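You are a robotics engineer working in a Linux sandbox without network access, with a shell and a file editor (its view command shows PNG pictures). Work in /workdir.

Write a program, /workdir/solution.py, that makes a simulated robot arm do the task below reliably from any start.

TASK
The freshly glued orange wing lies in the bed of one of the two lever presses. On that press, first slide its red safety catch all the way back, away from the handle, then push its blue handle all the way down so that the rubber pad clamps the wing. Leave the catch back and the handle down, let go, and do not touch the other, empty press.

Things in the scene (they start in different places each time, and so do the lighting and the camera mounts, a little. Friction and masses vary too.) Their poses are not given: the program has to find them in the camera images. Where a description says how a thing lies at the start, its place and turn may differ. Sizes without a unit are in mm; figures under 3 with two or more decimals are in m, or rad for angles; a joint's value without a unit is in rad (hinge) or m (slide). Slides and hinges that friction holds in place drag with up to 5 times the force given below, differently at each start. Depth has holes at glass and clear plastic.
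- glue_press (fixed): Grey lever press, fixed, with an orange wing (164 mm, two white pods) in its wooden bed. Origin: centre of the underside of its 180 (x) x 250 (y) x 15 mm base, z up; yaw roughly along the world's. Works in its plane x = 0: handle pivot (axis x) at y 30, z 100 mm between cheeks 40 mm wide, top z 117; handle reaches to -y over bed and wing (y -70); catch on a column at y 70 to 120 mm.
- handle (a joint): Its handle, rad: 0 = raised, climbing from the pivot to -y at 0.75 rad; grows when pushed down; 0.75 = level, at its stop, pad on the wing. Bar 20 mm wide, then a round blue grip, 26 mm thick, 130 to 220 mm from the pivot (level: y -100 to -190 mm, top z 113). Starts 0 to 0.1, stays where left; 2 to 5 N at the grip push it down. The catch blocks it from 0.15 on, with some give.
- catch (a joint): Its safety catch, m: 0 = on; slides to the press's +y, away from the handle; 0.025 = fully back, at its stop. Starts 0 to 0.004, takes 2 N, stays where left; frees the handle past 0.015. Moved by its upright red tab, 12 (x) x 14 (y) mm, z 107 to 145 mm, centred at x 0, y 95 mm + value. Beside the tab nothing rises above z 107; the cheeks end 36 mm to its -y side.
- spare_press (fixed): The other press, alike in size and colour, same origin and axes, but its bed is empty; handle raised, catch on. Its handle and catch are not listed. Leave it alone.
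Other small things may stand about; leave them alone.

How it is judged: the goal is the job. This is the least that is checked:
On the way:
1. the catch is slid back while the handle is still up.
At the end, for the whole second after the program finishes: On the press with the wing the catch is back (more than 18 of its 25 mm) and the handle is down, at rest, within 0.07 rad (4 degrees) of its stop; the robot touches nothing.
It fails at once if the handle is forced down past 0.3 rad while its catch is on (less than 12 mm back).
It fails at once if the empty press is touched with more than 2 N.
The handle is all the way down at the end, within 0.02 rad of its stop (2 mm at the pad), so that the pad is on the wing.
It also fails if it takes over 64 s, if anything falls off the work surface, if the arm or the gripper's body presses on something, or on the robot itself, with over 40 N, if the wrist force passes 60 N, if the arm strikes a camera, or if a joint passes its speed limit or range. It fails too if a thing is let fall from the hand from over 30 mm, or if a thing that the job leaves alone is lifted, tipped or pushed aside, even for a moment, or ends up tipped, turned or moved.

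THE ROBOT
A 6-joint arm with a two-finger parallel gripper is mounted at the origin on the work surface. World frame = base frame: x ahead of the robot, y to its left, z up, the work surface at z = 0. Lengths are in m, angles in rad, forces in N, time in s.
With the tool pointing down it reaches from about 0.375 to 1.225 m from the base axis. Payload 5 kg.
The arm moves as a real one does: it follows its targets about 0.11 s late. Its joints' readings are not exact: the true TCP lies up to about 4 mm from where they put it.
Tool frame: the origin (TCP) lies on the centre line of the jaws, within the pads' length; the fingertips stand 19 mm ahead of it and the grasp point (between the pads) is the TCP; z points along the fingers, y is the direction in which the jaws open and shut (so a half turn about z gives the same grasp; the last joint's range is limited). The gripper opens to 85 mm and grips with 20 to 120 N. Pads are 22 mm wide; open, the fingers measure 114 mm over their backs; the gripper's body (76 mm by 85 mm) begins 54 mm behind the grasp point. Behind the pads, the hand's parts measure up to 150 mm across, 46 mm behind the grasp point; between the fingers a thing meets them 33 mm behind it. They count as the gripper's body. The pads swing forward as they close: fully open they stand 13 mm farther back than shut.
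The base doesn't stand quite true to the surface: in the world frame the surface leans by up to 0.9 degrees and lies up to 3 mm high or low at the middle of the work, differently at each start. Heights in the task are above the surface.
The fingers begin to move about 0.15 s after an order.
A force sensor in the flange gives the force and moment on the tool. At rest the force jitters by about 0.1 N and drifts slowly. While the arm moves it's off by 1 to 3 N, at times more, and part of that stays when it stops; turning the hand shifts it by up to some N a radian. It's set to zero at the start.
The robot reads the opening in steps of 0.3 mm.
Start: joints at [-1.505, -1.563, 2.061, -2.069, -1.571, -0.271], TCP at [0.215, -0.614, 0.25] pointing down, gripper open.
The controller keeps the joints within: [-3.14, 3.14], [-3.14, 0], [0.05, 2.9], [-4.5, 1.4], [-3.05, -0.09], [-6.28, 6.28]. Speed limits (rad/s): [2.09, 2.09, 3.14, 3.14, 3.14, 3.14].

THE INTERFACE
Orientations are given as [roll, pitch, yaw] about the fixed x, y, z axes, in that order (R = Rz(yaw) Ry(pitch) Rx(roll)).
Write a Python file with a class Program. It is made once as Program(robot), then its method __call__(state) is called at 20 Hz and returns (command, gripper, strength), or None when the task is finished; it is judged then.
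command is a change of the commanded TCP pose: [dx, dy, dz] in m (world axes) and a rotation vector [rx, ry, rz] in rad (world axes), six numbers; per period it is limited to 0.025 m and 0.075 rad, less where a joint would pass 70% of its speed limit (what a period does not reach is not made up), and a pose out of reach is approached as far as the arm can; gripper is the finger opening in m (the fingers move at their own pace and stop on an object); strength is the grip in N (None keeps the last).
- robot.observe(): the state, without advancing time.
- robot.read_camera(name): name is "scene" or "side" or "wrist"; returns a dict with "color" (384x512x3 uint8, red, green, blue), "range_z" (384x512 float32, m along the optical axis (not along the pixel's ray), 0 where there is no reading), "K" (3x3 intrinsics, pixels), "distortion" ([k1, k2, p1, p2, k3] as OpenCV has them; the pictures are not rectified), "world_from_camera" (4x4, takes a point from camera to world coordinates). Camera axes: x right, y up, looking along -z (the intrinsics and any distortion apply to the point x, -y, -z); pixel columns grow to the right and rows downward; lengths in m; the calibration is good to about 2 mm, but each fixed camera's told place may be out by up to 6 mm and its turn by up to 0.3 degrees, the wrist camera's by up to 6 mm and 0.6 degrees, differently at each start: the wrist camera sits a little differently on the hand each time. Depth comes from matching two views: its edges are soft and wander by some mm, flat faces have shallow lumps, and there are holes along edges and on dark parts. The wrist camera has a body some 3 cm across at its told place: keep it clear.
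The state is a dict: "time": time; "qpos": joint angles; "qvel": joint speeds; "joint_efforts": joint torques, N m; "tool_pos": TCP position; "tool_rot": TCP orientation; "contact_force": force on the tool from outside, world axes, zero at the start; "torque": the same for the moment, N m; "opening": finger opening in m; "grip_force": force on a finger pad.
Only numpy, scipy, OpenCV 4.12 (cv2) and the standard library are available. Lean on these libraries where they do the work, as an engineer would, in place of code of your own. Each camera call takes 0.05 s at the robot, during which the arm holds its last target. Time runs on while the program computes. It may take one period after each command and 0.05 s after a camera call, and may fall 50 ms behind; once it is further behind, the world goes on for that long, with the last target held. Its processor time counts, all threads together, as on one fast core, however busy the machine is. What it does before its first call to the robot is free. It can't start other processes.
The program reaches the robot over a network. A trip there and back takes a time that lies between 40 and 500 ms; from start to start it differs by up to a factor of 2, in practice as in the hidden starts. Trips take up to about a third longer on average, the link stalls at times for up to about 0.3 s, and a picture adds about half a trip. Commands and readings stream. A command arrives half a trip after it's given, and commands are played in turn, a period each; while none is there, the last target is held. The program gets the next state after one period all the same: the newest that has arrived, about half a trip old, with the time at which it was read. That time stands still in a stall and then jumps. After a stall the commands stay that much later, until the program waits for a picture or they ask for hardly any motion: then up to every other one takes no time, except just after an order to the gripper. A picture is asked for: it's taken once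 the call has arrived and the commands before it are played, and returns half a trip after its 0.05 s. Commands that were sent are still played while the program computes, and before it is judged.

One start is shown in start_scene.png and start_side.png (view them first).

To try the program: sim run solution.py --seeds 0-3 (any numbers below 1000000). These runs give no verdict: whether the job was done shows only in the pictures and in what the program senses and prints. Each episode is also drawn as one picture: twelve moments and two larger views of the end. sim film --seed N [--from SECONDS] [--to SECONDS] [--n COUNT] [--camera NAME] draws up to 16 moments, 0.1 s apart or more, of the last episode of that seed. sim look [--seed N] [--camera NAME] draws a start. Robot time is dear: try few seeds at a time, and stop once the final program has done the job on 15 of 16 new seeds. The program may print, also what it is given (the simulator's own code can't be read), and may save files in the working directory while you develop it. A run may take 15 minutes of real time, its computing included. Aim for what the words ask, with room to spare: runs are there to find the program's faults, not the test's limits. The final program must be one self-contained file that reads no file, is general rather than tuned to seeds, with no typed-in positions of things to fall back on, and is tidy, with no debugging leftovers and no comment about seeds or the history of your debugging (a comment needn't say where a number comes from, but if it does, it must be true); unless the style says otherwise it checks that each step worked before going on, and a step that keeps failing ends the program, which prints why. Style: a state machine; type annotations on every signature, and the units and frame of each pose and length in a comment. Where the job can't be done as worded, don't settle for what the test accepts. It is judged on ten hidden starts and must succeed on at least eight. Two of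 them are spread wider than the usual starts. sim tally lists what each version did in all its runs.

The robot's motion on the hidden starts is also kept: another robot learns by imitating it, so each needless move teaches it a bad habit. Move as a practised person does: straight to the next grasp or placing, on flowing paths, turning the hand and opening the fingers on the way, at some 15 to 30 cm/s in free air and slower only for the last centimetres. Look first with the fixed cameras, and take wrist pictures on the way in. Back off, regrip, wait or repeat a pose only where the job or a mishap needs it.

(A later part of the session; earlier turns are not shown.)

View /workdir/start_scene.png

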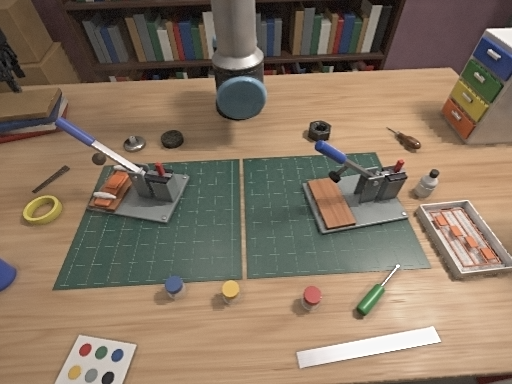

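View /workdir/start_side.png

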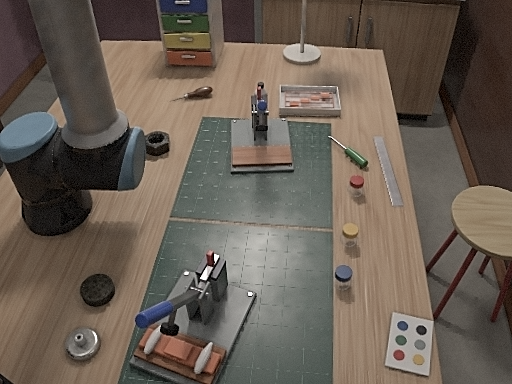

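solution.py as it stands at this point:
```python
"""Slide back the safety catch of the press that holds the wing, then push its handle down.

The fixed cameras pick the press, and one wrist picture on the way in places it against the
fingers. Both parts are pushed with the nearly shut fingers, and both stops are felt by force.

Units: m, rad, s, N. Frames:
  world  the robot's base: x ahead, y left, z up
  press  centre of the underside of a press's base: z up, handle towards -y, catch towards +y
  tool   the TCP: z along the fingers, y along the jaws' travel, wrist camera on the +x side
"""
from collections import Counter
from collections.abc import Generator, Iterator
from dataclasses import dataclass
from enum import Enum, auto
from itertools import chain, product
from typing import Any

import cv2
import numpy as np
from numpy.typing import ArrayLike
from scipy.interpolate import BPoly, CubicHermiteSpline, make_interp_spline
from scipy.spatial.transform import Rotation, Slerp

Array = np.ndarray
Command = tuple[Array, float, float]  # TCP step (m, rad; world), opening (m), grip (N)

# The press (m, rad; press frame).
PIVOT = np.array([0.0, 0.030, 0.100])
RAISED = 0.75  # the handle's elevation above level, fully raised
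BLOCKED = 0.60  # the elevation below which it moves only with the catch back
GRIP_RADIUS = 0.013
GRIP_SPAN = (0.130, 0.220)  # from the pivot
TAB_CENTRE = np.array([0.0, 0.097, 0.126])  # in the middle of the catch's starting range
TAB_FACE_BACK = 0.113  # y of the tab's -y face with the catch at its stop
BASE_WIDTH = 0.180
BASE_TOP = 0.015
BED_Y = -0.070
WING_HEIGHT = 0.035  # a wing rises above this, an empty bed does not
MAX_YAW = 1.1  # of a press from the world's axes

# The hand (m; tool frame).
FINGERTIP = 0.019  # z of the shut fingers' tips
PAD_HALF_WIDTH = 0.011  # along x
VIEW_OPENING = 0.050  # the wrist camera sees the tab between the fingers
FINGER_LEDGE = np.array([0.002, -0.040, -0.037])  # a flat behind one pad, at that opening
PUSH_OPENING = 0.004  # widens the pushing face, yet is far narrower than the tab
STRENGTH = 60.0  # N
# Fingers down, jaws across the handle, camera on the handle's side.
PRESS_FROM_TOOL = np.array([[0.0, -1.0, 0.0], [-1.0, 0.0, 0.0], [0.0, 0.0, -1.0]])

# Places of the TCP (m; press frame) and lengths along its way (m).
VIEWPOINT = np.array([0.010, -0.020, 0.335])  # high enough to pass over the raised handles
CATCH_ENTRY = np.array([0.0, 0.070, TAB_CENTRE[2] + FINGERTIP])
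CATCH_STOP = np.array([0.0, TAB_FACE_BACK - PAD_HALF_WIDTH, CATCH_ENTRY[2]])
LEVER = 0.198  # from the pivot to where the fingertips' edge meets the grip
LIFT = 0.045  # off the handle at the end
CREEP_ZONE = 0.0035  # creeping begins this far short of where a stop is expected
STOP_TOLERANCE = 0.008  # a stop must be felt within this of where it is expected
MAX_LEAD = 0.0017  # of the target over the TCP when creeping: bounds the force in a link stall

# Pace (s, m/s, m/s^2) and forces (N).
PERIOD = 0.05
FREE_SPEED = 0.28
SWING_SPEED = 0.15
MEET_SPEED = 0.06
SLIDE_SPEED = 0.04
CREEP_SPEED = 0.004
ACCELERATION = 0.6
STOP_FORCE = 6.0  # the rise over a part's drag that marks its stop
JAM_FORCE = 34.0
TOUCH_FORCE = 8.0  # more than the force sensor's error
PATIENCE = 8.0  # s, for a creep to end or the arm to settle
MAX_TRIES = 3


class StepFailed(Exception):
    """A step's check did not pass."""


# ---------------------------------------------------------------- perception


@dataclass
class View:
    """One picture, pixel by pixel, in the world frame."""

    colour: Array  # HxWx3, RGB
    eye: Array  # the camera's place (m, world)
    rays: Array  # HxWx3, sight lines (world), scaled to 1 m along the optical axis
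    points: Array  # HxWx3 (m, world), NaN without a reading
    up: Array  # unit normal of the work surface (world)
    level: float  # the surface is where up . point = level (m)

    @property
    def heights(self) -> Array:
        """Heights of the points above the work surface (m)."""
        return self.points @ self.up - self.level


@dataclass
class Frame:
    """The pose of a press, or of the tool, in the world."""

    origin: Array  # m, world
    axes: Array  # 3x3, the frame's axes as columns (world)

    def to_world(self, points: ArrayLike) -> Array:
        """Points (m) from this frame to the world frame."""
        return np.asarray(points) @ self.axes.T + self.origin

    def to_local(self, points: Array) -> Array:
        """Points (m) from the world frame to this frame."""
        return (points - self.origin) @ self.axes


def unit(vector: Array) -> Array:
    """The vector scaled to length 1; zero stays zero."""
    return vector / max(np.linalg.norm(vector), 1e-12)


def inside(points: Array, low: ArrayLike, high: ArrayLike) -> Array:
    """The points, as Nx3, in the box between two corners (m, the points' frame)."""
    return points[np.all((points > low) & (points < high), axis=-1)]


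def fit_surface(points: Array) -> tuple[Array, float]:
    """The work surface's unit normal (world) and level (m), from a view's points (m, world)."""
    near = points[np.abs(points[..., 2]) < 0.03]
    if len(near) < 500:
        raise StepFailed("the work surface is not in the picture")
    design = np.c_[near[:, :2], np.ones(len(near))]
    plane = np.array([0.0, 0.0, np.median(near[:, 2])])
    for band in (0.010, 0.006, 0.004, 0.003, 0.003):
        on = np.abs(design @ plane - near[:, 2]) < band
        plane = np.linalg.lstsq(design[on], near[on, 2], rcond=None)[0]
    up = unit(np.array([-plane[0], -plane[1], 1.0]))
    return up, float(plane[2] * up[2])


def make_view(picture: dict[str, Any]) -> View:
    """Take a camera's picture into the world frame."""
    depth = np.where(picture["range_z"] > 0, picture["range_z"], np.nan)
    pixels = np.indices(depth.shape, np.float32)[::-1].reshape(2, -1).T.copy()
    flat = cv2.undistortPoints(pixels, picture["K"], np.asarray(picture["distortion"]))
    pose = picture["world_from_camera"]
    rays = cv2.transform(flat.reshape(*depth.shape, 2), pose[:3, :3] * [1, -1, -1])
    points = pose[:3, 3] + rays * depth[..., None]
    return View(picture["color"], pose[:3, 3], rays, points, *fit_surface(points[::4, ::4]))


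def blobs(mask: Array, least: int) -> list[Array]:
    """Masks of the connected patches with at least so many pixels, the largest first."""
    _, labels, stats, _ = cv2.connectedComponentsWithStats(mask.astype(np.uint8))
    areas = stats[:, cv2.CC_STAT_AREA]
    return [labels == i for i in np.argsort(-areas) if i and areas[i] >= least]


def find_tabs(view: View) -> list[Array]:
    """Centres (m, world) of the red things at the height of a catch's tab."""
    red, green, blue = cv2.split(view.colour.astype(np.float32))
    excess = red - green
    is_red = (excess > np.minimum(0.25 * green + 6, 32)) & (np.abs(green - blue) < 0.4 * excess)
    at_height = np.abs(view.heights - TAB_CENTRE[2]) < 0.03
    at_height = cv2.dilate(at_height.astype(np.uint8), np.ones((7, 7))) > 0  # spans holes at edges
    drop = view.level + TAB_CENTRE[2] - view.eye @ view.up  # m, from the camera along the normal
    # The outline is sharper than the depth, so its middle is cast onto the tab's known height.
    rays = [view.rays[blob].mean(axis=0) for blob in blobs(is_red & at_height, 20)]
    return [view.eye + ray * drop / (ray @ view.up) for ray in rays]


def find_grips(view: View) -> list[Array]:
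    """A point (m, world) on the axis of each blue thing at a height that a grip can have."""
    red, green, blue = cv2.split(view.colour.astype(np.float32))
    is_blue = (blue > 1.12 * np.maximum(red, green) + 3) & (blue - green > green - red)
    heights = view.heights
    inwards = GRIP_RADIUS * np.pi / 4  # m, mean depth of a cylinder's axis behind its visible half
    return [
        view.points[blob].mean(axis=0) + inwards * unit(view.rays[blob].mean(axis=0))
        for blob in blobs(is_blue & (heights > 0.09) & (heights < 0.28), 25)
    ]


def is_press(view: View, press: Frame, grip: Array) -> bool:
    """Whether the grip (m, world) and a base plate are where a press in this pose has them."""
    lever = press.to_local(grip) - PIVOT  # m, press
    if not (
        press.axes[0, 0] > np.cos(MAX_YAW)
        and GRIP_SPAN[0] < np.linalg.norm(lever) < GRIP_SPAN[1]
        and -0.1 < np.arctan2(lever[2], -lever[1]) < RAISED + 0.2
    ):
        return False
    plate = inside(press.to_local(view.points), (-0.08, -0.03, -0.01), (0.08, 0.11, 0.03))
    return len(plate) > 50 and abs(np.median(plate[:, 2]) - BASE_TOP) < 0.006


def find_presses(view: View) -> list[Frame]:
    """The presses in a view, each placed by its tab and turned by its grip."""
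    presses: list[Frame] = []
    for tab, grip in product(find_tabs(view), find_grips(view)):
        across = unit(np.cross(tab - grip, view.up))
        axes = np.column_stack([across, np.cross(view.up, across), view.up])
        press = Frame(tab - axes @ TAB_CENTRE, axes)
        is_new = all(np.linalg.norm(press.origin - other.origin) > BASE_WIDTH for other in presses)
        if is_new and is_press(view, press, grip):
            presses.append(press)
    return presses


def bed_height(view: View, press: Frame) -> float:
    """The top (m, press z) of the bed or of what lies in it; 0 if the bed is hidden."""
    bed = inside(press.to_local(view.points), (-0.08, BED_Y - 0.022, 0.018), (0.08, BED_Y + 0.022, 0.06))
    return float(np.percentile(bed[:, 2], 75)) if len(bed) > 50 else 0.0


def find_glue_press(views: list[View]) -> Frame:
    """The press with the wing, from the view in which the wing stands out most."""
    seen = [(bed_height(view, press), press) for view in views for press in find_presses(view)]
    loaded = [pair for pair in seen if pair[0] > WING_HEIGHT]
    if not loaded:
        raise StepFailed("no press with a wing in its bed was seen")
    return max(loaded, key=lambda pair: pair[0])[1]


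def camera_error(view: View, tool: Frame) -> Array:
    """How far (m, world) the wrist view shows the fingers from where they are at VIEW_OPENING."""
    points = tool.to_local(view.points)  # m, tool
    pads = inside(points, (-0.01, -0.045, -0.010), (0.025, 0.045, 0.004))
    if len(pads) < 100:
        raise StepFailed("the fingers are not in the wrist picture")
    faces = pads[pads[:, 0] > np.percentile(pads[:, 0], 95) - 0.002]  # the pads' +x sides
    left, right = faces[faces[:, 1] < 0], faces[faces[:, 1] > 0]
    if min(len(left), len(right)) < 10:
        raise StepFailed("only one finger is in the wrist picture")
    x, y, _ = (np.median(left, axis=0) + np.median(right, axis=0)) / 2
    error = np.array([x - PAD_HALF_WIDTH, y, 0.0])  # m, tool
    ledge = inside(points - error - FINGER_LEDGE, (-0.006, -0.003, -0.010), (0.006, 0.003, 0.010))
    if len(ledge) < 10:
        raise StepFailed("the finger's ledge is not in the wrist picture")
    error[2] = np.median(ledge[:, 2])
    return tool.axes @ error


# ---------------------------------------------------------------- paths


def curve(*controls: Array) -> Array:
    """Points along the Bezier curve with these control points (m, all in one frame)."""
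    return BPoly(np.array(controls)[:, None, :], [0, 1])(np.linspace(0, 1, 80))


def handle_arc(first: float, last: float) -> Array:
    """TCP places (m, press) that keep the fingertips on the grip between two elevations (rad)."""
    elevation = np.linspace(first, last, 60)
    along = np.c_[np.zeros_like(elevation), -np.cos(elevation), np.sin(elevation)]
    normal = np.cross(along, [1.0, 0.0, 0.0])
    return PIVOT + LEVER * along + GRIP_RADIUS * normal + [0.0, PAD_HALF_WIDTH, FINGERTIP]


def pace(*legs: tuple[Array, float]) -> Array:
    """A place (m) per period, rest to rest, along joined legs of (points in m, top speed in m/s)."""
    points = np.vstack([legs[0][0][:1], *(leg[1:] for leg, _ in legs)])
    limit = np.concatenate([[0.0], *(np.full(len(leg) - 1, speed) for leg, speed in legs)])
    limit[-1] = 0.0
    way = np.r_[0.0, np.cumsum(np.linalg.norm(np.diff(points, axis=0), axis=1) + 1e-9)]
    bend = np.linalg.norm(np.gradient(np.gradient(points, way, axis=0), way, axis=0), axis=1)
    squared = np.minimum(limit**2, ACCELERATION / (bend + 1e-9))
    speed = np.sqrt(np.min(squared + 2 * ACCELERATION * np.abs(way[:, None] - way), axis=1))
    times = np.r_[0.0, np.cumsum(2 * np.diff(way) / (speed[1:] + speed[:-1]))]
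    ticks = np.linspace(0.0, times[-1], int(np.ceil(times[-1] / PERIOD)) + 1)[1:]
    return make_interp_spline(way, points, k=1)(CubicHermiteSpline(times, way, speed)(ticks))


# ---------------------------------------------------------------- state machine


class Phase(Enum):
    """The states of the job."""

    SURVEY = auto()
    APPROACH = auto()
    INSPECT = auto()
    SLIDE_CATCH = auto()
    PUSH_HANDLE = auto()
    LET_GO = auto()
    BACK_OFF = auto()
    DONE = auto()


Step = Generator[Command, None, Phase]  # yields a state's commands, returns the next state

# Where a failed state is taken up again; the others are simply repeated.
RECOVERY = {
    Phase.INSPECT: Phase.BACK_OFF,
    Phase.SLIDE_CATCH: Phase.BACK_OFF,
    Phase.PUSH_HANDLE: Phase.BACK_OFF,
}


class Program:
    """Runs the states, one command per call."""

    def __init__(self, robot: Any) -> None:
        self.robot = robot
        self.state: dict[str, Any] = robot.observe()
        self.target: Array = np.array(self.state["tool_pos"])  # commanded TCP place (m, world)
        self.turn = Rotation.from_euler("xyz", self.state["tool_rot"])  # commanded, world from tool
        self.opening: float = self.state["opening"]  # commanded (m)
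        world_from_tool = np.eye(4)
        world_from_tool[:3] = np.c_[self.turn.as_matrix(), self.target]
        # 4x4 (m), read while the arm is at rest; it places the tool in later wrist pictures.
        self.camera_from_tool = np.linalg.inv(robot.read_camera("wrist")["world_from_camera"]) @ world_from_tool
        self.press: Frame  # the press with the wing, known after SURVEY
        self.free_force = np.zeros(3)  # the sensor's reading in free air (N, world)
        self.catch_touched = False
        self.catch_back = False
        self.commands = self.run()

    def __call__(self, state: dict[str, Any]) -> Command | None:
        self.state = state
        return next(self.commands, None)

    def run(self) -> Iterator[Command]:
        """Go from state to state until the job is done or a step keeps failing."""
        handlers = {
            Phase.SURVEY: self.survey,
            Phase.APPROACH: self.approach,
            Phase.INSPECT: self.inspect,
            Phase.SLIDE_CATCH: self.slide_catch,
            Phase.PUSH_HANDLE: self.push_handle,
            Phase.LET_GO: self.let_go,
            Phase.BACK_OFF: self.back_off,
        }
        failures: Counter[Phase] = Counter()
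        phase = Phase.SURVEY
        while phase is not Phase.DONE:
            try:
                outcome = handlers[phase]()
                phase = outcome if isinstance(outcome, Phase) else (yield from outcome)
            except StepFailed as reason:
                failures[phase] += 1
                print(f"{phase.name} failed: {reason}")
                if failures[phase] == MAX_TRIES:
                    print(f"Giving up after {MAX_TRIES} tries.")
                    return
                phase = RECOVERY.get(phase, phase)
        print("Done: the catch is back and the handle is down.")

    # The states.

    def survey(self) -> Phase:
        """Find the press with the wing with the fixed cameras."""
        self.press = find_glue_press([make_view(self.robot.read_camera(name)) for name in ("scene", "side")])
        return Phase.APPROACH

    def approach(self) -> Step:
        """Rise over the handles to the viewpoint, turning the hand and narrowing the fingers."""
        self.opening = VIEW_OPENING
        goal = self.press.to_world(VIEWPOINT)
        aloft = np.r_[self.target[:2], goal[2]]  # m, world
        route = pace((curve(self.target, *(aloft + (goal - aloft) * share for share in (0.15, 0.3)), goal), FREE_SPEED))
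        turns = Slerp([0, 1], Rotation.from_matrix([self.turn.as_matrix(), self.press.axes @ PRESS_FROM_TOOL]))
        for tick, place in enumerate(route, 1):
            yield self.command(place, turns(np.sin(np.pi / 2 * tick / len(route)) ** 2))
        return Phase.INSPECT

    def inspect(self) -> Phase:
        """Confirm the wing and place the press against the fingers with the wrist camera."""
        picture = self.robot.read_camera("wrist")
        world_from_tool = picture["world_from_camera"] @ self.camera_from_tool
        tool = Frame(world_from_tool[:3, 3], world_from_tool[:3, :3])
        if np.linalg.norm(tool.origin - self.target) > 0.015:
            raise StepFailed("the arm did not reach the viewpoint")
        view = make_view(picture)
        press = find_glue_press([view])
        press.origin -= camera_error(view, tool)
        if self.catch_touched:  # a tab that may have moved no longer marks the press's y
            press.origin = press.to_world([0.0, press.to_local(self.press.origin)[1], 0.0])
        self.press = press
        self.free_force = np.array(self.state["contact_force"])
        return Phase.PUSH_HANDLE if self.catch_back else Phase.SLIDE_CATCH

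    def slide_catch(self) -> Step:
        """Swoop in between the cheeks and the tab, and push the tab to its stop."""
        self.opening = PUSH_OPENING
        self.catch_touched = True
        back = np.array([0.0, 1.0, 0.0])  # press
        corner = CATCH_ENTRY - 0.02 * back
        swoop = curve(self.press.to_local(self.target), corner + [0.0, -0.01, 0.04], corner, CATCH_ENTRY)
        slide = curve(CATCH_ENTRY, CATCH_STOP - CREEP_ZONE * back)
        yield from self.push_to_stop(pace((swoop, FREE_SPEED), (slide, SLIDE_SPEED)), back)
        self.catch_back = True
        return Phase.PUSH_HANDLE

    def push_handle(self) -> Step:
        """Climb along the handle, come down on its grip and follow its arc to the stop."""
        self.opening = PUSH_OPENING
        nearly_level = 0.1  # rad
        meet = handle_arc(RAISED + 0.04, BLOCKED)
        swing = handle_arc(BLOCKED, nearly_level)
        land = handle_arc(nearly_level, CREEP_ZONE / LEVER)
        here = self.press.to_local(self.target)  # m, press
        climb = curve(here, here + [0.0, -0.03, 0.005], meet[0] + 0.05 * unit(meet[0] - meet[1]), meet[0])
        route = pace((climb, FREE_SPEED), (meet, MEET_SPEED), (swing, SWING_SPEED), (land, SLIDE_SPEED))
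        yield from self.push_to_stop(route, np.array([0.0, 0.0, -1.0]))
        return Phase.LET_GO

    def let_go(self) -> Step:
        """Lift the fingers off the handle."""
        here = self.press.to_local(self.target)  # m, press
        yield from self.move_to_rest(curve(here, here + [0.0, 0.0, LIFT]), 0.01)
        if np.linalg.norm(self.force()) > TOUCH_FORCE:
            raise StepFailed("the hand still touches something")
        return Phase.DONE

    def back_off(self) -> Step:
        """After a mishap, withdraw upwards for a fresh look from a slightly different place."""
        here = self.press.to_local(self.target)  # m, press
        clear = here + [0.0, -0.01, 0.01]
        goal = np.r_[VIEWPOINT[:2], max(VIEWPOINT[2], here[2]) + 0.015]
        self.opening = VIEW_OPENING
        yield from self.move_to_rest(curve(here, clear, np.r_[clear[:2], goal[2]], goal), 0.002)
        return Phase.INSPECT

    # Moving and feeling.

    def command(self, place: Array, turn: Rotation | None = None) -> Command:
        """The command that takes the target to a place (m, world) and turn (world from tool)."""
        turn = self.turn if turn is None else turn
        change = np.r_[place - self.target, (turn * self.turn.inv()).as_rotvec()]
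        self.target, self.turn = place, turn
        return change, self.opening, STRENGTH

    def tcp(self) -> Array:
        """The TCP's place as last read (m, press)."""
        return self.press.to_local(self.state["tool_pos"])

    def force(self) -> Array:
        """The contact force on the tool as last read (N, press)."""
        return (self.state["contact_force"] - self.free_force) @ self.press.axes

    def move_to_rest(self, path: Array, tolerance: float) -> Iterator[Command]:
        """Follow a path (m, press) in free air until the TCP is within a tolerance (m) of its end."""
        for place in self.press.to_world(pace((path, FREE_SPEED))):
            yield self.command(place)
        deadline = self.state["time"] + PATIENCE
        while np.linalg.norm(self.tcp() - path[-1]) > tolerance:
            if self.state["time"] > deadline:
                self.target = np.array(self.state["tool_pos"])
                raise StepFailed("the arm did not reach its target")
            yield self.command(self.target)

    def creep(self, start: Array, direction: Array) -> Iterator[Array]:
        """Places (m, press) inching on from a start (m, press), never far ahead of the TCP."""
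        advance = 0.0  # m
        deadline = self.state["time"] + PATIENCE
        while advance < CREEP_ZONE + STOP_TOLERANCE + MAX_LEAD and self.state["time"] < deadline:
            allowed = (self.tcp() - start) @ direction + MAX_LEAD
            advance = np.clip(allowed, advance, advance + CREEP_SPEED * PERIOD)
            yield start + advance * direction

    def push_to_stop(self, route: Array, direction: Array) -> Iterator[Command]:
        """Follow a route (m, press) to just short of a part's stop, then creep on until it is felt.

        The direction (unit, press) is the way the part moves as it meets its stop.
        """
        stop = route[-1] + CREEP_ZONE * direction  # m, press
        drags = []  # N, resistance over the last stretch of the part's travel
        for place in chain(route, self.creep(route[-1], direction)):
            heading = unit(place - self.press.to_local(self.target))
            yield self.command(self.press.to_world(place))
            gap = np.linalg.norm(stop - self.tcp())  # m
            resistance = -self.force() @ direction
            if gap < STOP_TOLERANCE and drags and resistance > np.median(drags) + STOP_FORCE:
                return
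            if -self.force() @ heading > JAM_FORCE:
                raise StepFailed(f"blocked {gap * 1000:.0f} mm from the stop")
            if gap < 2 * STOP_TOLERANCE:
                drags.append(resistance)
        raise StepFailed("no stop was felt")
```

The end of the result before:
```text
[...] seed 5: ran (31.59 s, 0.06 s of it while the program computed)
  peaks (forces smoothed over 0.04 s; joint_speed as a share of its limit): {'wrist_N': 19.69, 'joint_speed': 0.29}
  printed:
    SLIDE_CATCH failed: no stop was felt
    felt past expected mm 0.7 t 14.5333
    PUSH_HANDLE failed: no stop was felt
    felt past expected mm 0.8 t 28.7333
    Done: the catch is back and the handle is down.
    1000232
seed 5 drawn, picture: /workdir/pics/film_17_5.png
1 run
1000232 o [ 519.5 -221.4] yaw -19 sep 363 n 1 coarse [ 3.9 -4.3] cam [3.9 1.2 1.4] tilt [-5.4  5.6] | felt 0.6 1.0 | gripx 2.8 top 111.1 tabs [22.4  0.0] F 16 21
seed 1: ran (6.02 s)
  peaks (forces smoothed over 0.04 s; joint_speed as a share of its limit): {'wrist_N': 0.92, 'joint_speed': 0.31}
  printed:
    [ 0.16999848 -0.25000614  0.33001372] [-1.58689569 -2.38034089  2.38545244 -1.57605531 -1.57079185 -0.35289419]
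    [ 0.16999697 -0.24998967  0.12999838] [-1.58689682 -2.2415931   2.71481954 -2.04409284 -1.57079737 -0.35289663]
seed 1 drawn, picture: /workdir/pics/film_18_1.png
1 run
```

```bash
cd /workdir; sim run dbg.py --seeds 100-104 | grep -v drawn; python3 e.py 5
```

```text
seed 100: ran (15.27 s, 0.07 s of it while the program computed)
  peaks (forces smoothed over 0.04 s; joint_speed as a share of its limit): {'wrist_N': 20.99, 'joint_speed': 0.32}
  printed:
    felt past expected mm -1.6 t 7.475
    felt past expected mm 0.4 t 12.375
    Done: the catch is back and the handle is down.
    1029925
seed 101: ran (15.54 s, 0.07 s of it while the program computed)
  peaks (forces smoothed over 0.04 s; joint_speed as a share of its limit): {'wrist_N': 23.81, 'joint_speed': 0.35}
  printed:
    felt past expected mm -1.3 t 6.8583
    felt past expected mm -0.2 t 12.1583
    Done: the catch is back and the handle is down.
    1015743
seed 102: ran (19.97 s, 0.07 s of it while the program computed)
  peaks (forces smoothed over 0.04 s; joint_speed as a share of its limit): {'wrist_N': 27.35, 'joint_speed': 0.39}
  printed:
    felt past expected mm 2.2 t 9.9333
    felt past expected mm 3.6 t 16.4833
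    Done: the catch is back and the handle is down.
    1023129
seed 103: ran (17.05 s, 0.07 s of it while the program computed)
  peaks (forces smoothed over 0.04 s; joint_speed as a share of its limit): {'wrist_N': 18.96, 'joint_speed': 0.24}
  printed:
    felt past expected mm -1.5 t 6.9667
    felt past expected mm 2.8 t 13.7167
    Done: the catch is back and the handle is down.
    988120
seed 104: ran (19.0 s, 0.05 s of it while the program computed)
  peaks (forces smoothed over 0.04 s; joint_speed as a share of its limit): {'wrist_N': 23.84, 'joint_speed': 0.35}
  printed:
    felt past expected mm 0.4 t 9.75
    felt past expected mm 1.3 t 15.4
    Done: the catch is back and the handle is down.
    1025533
5 run
1015743 o [ 388.1 -284.0] yaw -30 sep 492 n 1 coarse [  1.4 -10.2] cam [-2.4  0.1 -2.6] tilt [-4.2 14.3] | felt -1.3 -0.2 | gripx 1.0 top 112.2 tabs [27.9 -0.0] F 24 23
1029925 o [498.5 127.2] yaw -13 sep 337 n 1 coarse [ 7.3 -3.4] cam [-4.1 -0.9 -1.1] tilt [-8.2  4.4] | felt -1.6 0.4 | gripx 3.4 top 110.9 tabs [22.9  0.4] F 24 20
 988120 o [ 537.4 -222.2] yaw -3 sep 516 n 1 coarse [  2.6 -10.5] cam [-2.4  2.2 -1.0] tilt [-5.6 10.3] | felt -1.5 2.8 | gripx 3.1 top 110.5 tabs [21.4 -0.1] F 20 17
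1023129 o [406.6 247.2] yaw -13 sep 394 n 1 coarse [ 8.8 -5.6] cam [ 2.3 -1.4  4.1] tilt [-8.2  0.9] | felt 2.2 3.6 | gripx 1.4 top 110.7 tabs [23.6  0.0] F 27 26
1025533 o [488.0 276.7] yaw 13 sep 494 n 1 coarse [ 7.1 -4.5] cam [-3.0 -1.9 -1.7] tilt [-8.5  2.4] | felt 0.4 1.3 | gripx 3.3 top 111.0 tabs [23.0  0.6] F 24 21
```

```bash
cd /workdir; cat > g.py <<'E'
from solution import *
import pickle,glob
np.set_printoptions(precision=2,suppress=True,linewidth=220,floatmode='fixed')
R=[]
for f in glob.glob('data/r*.pkl'):
    D=pickle.load(open(f,'rb')); pic=D['pics'][3][1]; v=make_view(pic); T=pic['world_from_camera']@D['cft']; t=Frame(T[:3,3],T[:3,:3])
    e=camera_error(v,t); P=find_glue_press([v]); l=P.to_local(v.points); P.origin=P.origin-e; L=D['log']; m=D['marks']
    fh=.132-P.to_local(L[m[-1],4:7])[2]
    col=np.median(inside(l,(-.02,.072,.09),(.02,.118,.115))[:,2]); base=np.median(inside(l,(-.08,-.03,0),(.08,.11,.03))[:,2])
    tilt=np.mean([make_view(D['pics'][k][1]).up@P.axes for k in(1,2)],0)[1]
    sp=np.linalg.norm(np.diff(L[:m[-1],1:4],axis=0),axis=1)*20; n=np.argmax(sp[::-1]>.006)
    R.append([fh,col,base,tilt,(e@t.axes)[2],n*.05e-3,sp[-n+8:].mean()])
R=np.array(R)*1e3; print(R); print(np.corrcoef(R.T)[0]); print(R[:,0].std(),(R[:,0]+R[:,1]).std())
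E
python3 g.py
```

```text
[[  1.27 104.17  14.21   2.38  -1.69   2.55   2.98]
 [  1.30 102.91  13.96  14.41  -3.73   1.65   3.36]
 [  0.97 103.57  14.12   5.65   1.43   1.70   4.00]
 [  0.40 103.83  14.02   4.45  -1.10   1.80   3.51]
 [  0.26 103.63  14.20   1.02   0.13   0.80   3.76]
 [ -1.14 103.73  13.96   8.90  -1.52   0.70   3.54]
 [ -0.24 103.67  14.41  14.32  -2.57   2.20   2.71]
 [  2.79 102.98  13.81  10.32  -1.02   3.65   2.38]
 [  3.65 103.50  14.20   0.90   4.08   3.45   2.88]
 [ -0.62 104.30  14.52   1.32  -2.73   1.30   3.69]]
[ 1.00 -0.52 -0.35 -0.11  0.58  0.86 -0.54]
1.408475355223071 1.2455634363796335
```

```bash
cd /workdir; sed -i 's/-0.040, -0.037\]/-0.040, -0.0363]/; s/^MAX_LEAD = 0.0017/MAX_LEAD = 0.002/; s/^CREEP_SPEED = 0.004/CREEP_SPEED = 0.0045/' solution.py; sim run solution.py --seeds 200-207
```

```text
seed 200: ran (15.15 s, 0.07 s of it while the program computed)
  peaks (forces smoothed over 0.04 s; joint_speed as a share of its limit): {'wrist_N': 23.41, 'joint_speed': 0.33}
  printed:
    Done: the catch is back and the handle is down.
seed 201: ran (15.25 s, 0.07 s of it while the program computed)
  peaks (forces smoothed over 0.04 s; joint_speed as a share of its limit): {'wrist_N': 25.02, 'joint_speed': 0.32}
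  printed:
    Done: the catch is back and the handle is down.
seed 202: ran (14.3 s, 0.06 s of it while the program computed)
  peaks (forces smoothed over 0.04 s; joint_speed as a share of its limit): {'wrist_N': 23.12, 'joint_speed': 0.36}
  printed:
    Done: the catch is back and the handle is down.
seed 203: ran (15.09 s, 0.07 s of it while the program computed)
  peaks (forces smoothed over 0.04 s; joint_speed as a share of its limit): {'wrist_N': 28.19, 'joint_speed': 0.32}
  printed:
    Done: the catch is back and the handle is down.
seed 204: ran (16.58 s, 0.07 s of it while the program computed)
  peaks (forces smoothed over 0.04 s; joint_speed as a share of its limit): {'wrist_N': 30.2, 'joint_speed': 0.37}
  printed:
    Done: the catch is back and the handle is down.
seed 205: ran (15.36 s, 0.07 s of it while the program computed)
  peaks (forces smoothed over 0.04 s; joint_speed as a share of its limit): {'wrist_N': 21.0, 'joint_speed': 0.28}
  printed:
    Done: the catch is back and the handle is down.
seed 206: ran (15.71 s, 0.07 s of it while the program computed)
  peaks (forces smoothed over 0.04 s; joint_speed as a share of its limit): {'wrist_N': 22.15, 'joint_speed': 0.37}
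  printed:
    Done: the catch is back and the handle is down.
seed 207: ran (16.92 s, 0.05 s of it while the program computed)
  peaks (forces smoothed over 0.04 s; joint_speed as a share of its limit): {'wrist_N': 25.15, 'joint_speed': 0.38}
  printed:
    Done: the catch is back and the handle is down.
seed 200 drawn, picture: /workdir/pics/film_31_200.png
seed 201 drawn, picture: /workdir/pics/film_31_201.png
seed 202 drawn, picture: /workdir/pics/film_31_202.png
seed 203 drawn, picture: /workdir/pics/film_31_203.png
seed 204 drawn, picture: /workdir/pics/film_31_204.png
seed 205 drawn, picture: /workdir/pics/film_31_205.png
seed 206 drawn, picture: /workdir/pics/film_31_206.png
seed 207 drawn, picture: /workdir/pics/film_31_207.png
8 run
```

```bash
cd /workdir; sim run solution.py --seeds 208-215 | grep -v drawn; python3 - <<'E'
import cv2,glob,numpy as np
for nm,r in(('a',range(200,208)),('b',range(208,216))):
    I=[cv2.resize(cv2.imread(glob.glob(f'pics/film_*_{s}.png')[0])[675:],(1000,375),interpolation=cv2.INTER_AREA) for s in r]
    cv2.imwrite(nm+'.png',np.vstack([np.hstack(I[i:i+2]) for i in range(0,8,2)]))
E
sim tally; awk 'length>120' solution.py; python3 -m pyflakes solution.py
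```

View /workdir/a.png

View /workdir/b.png

```text
seed 208: ran (16.23 s, 0.07 s of it while the program computed)
  peaks (forces smoothed over 0.04 s; joint_speed as a share of its limit): {'wrist_N': 33.48, 'joint_speed': 0.32}
  printed:
    Done: the catch is back and the handle is down.
seed 209: ran (15.07 s, 0.08 s of it while the program computed)
  peaks (forces smoothed over 0.04 s; joint_speed as a share of its limit): {'wrist_N': 25.52, 'joint_speed': 0.33}
  printed:
    Done: the catch is back and the handle is down.
seed 210: ran (14.99 s, 0.08 s of it while the program computed)
  peaks (forces smoothed over 0.04 s; joint_speed as a share of its limit): {'wrist_N': 26.41, 'joint_speed': 0.24}
  printed:
    Done: the catch is back and the handle is down.
seed 211: ran (16.55 s, 0.08 s of it while the program computed)
  peaks (forces smoothed over 0.04 s; joint_speed as a share of its limit): {'wrist_N': 27.49, 'joint_speed': 0.39}
  printed:
    Done: the catch is back and the handle is down.
seed 212: ran (10.87 s, 0.06 s of it while the program computed)
  peaks (forces smoothed over 0.04 s; joint_speed as a share of its limit): {'wrist_N': 40.84, 'joint_speed': 0.21}
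  printed:
    Done: the catch is back and the handle is down.
seed 213: ran (13.86 s, 0.07 s of it while the program computed)
  peaks (forces smoothed over 0.04 s; joint_speed as a share of its limit): {'wrist_N': 21.08, 'joint_speed': 0.28}
  printed:
    Done: the catch is back and the handle is down.
seed 214: ran (14.78 s, 0.07 s of it while the program computed)
  peaks (forces smoothed over 0.04 s; joint_speed as a share of its limit): {'wrist_N': 24.5, 'joint_speed': 0.29}
  printed:
    Done: the catch is back and the handle is down.
seed 215: ran (14.47 s, 0.07 s of it while the program computed)
  peaks (forces smoothed over 0.04 s; joint_speed as a share of its limit): {'wrist_N': 21.93, 'joint_speed': 0.29}
  printed:
    Done: the catch is back and the handle is down.
8 run
version 1, cap.py: 6 runs, on seeds 0-5; peak wrist force 0 N, highest fall 0 mm, largest shift of a thing to be left alone 0 mm
version 2, probe.py: 3 runs, on seeds 2-4; peak wrist force 61 N, highest fall 0 mm, largest shift of a thing to be left alone 0 mm
version 3, probe.py: 3 runs, on seeds 2-4; peak wrist force 55 N, highest fall 0 mm, largest shift of a thing to be left alone 0 mm
version 4, dbg.py: 4 runs, on seeds 0-3; peak wrist force 26 N, highest fall 0 mm, largest shift of a thing to be left alone 0 mm
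version 5, inj.py: 1 runs, on seeds 5; peak wrist force 20 N, highest fall 0 mm, largest shift of a thing to be left alone 0 mm
version 6, reach.py: 1 runs, on seeds 1; peak wrist force 1 N, highest fall 0 mm, largest shift of a thing to be left alone 0 mm
version 7, dbg.py: 5 runs, on seeds 100-104; peak wrist force 27 N, highest fall 0 mm, largest shift of a thing to be left alone 0 mm
version 8, solution.py as it stands: 16 runs, on seeds 200-215; peak wrist force 41 N, highest fall 0 mm, largest shift of a thing to be left alone 0 mm
```

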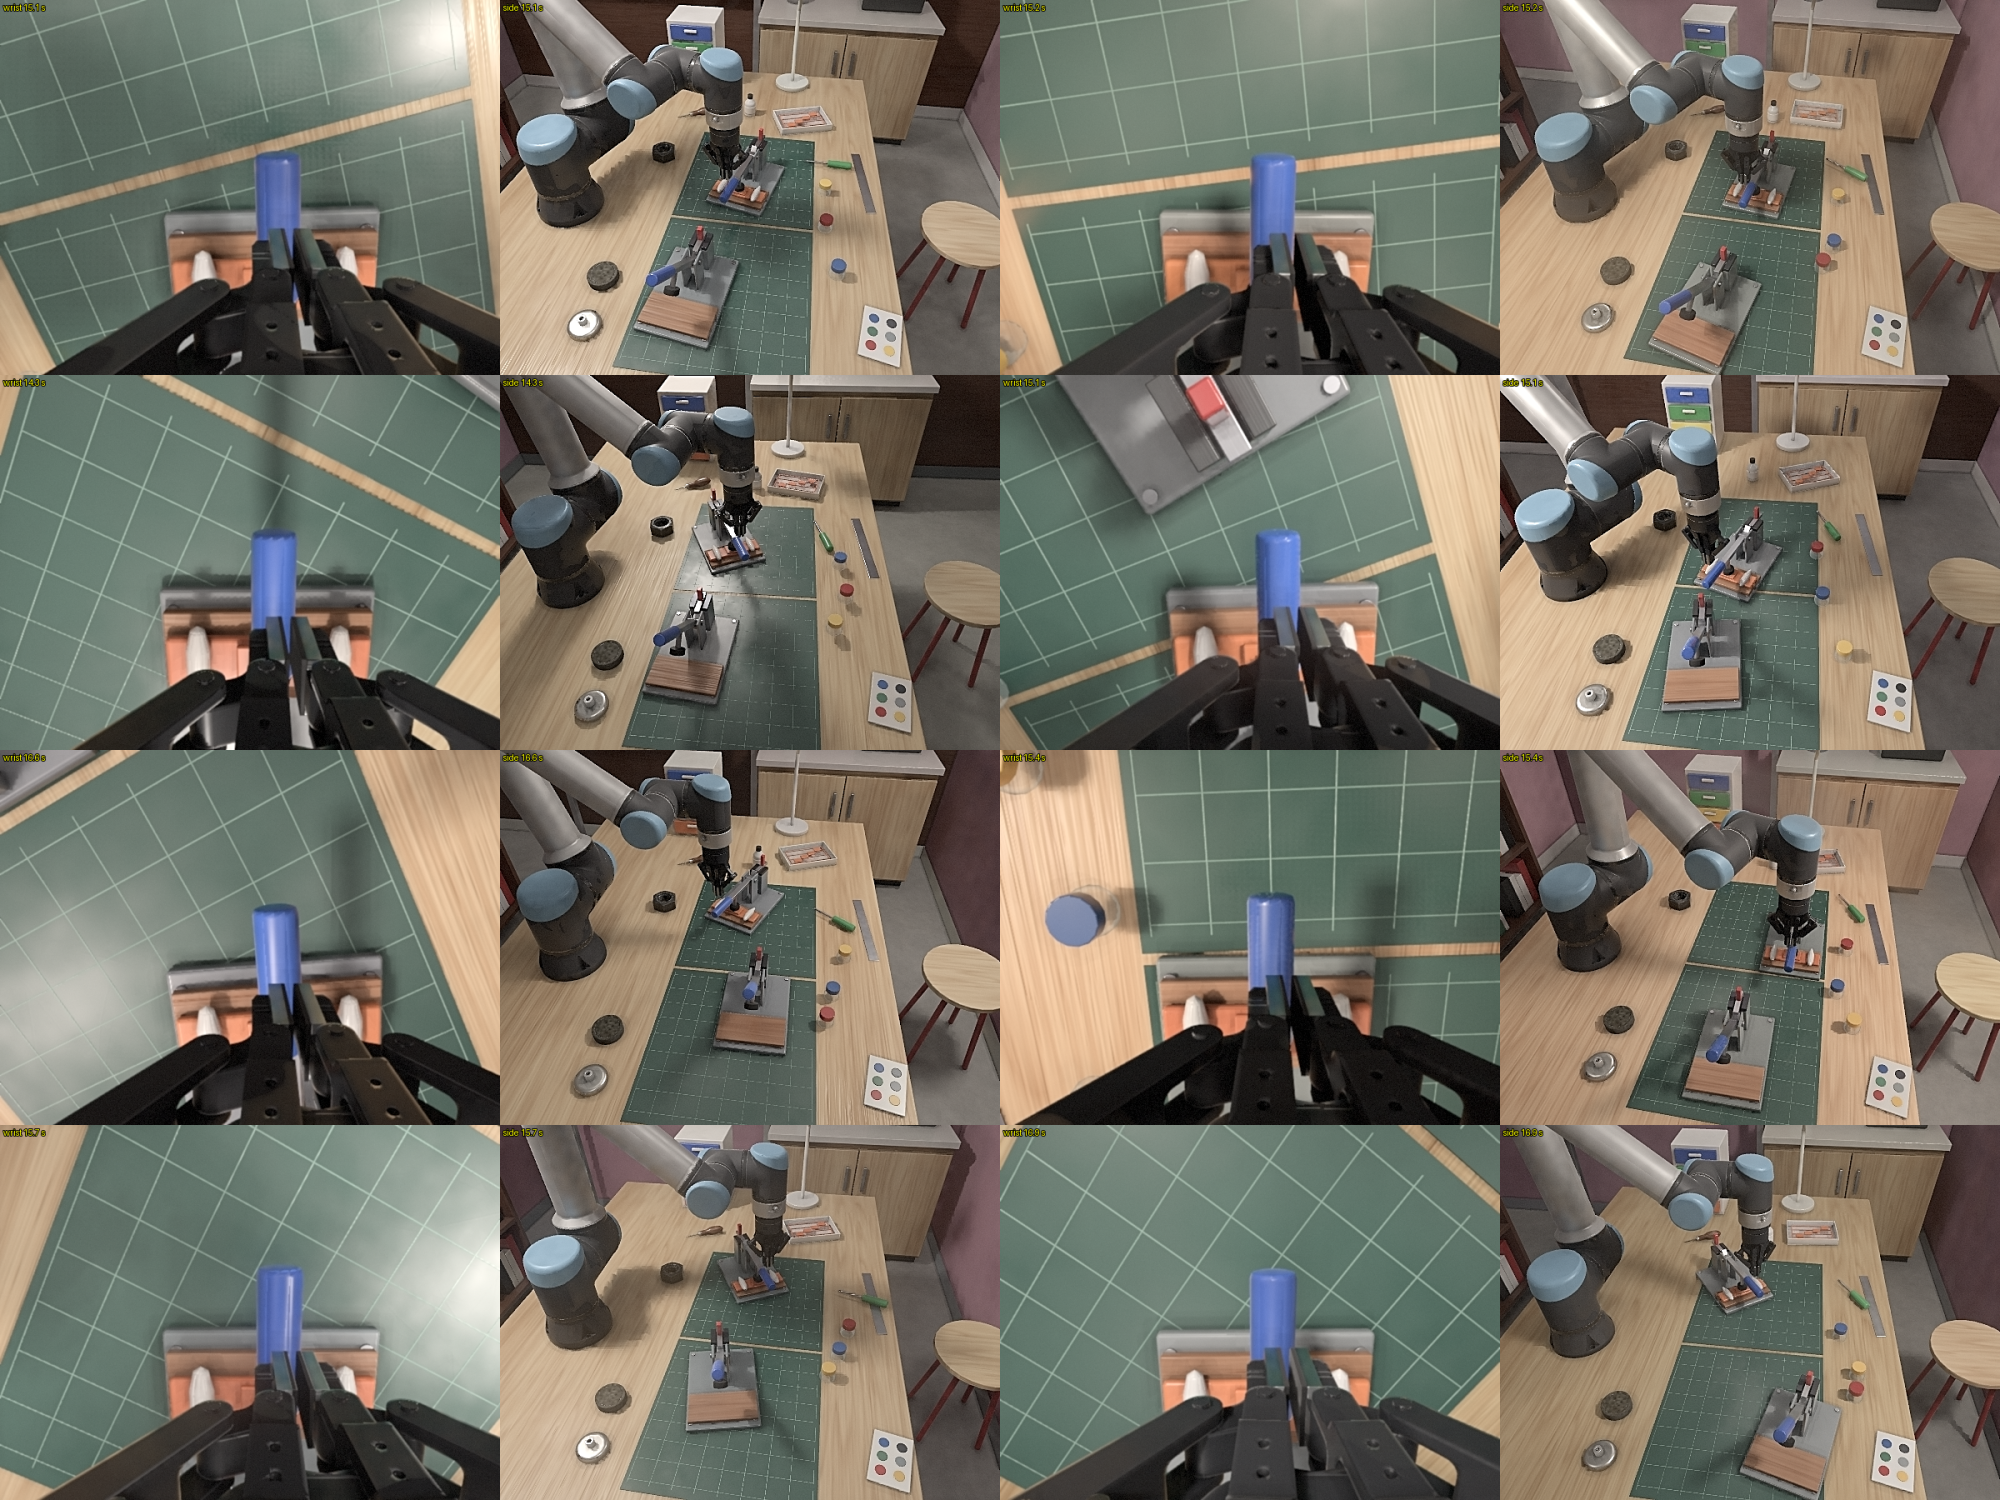

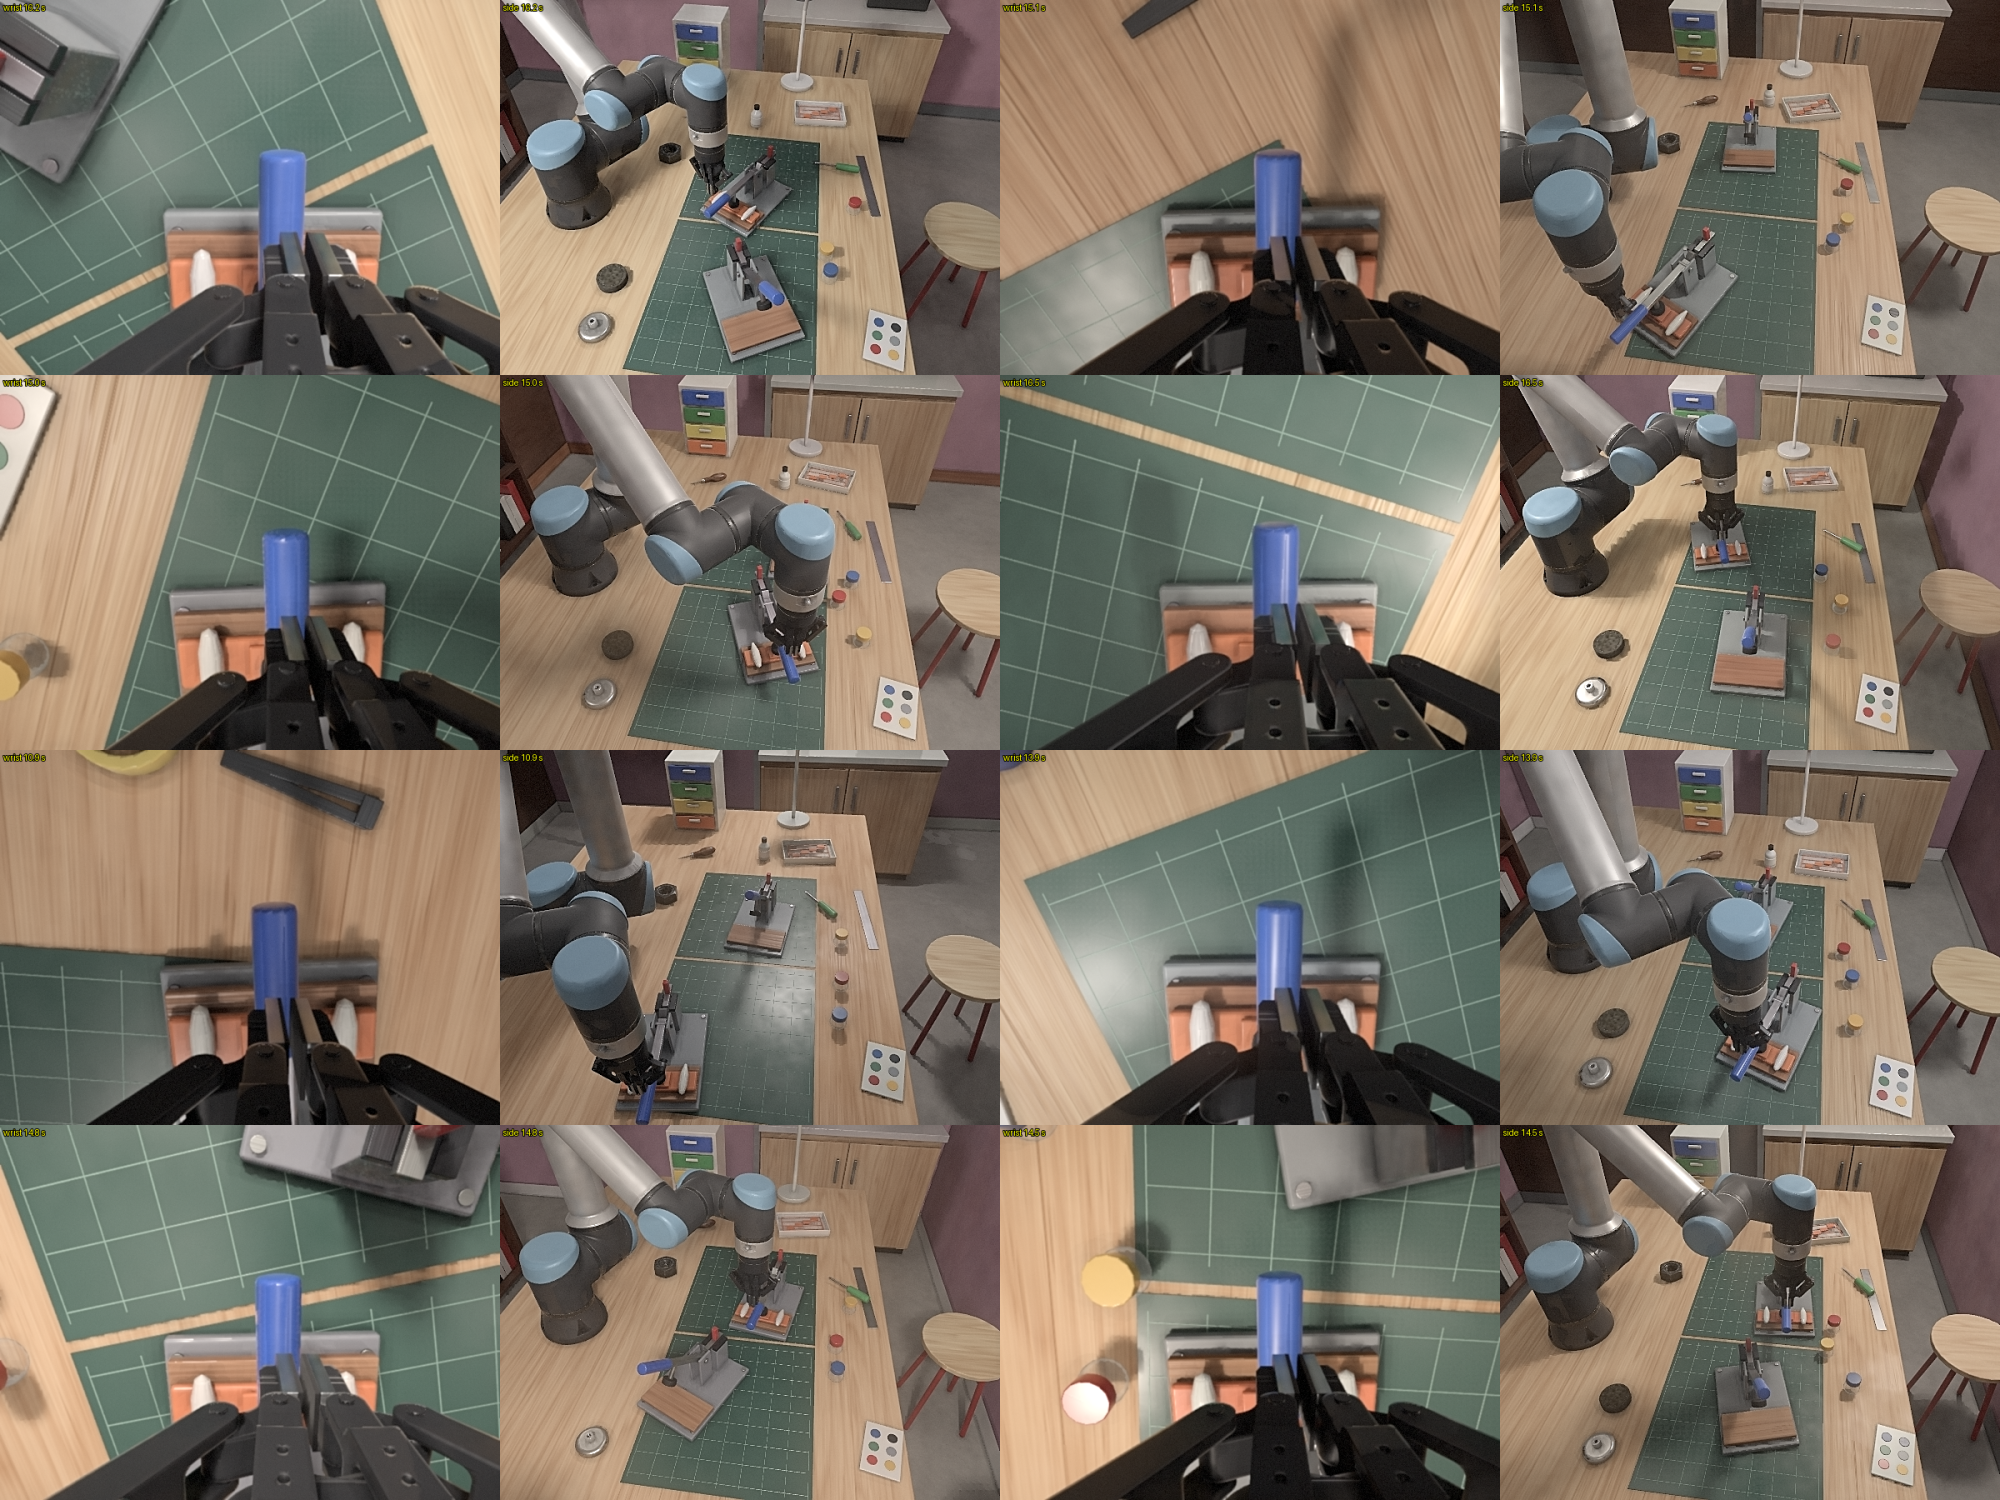

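```bash
cd /workdir; cat solution.py dbg_tail.py > dbg.py; sim run dbg.py --seeds 212 | grep -v drawn; python3 e.py 1; python3 - <<'E'
from solution import *
import pickle,glob,os
D=pickle.load(open(sorted(glob.glob('data/r*.pkl'),key=os.path.getmtime)[-1],'rb'));v=make_view(D['pics'][3][1])
r,g,b=cv2.split(v.colour.astype(np.float32)); m=(r-g>np.minimum(.25*g+6,32))&(abs(g-b)<.4*(r-g))
c=cv2.resize(v.colour[250:314,255:319,::-1],None,fx=6,fy=6,interpolation=0); mm=cv2.resize(np.uint8(m[250:314,255:319]),None,fx=6,fy=6,interpolation=0)
cv2.drawContours(c,cv2.findContours(mm,1,1)[0],-1,(0,255,0)); cv2.imwrite('a.png',np.hstack([v.colour[...,::-1],c]))
E
```

View /workdir/a.png

```text
seed 212: ran (11.55 s, 0.06 s of it while the program computed)
  peaks (forces smoothed over 0.04 s; joint_speed as a share of its limit): {'wrist_N': 40.84, 'joint_speed': 0.21}
  printed:
    felt past expected mm -5.3 t 4.9167
    felt past expected mm -3.3 t 8.7667
    Done: the catch is back and the handle is down.
    1012256
1 run
1012256 o [ 382.2 -321.2] yaw 7 sep 525 n 1 coarse [-6.0 -6.0] cam [-5.7 -3.7 -3.1] tilt [ 7.1 19.5] | felt -5.3 -3.3 | gripx -1.0 top 112.7 tabs [20.4 -0.2] F 43 24
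```

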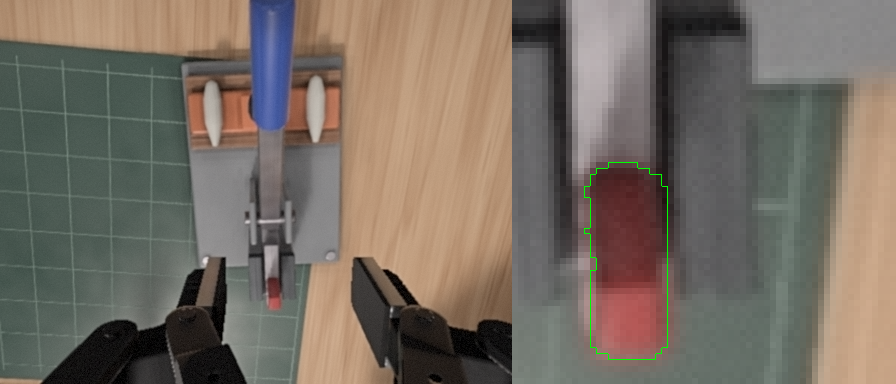

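```bash
cd /workdir; mkdir -p dev; mv cap.py v.py p.py t.py l.py w.py e.py g.py perc.py probe.py dbg.py dbg_tail.py inj.py reach.py a.png b.png data dev/; sim tally | tail -3; grep -n -i -E "seed|pickle|open\(|print" solution.py; ls
```

```text
version 7, dbg.py: 5 runs, on seeds 100-104; peak wrist force 27 N, highest fall 0 mm, largest shift of a thing to be left alone 0 mm
version 8, solution.py as it stands: 16 runs, on seeds 200-215; peak wrist force 41 N, highest fall 0 mm, largest shift of a thing to be left alone 0 mm
version 9, dbg.py: 1 runs, on seeds 212; peak wrist force 41 N, highest fall 0 mm, largest shift of a thing to be left alone 0 mm
341:                print(f"{phase.name} failed: {reason}")
343:                    print(f"Giving up after {MAX_TRIES} tries.")
346:        print("Done: the catch is back and the handle is down.")
dev
pics
solution.py
start_scene.png
start_side.png
```

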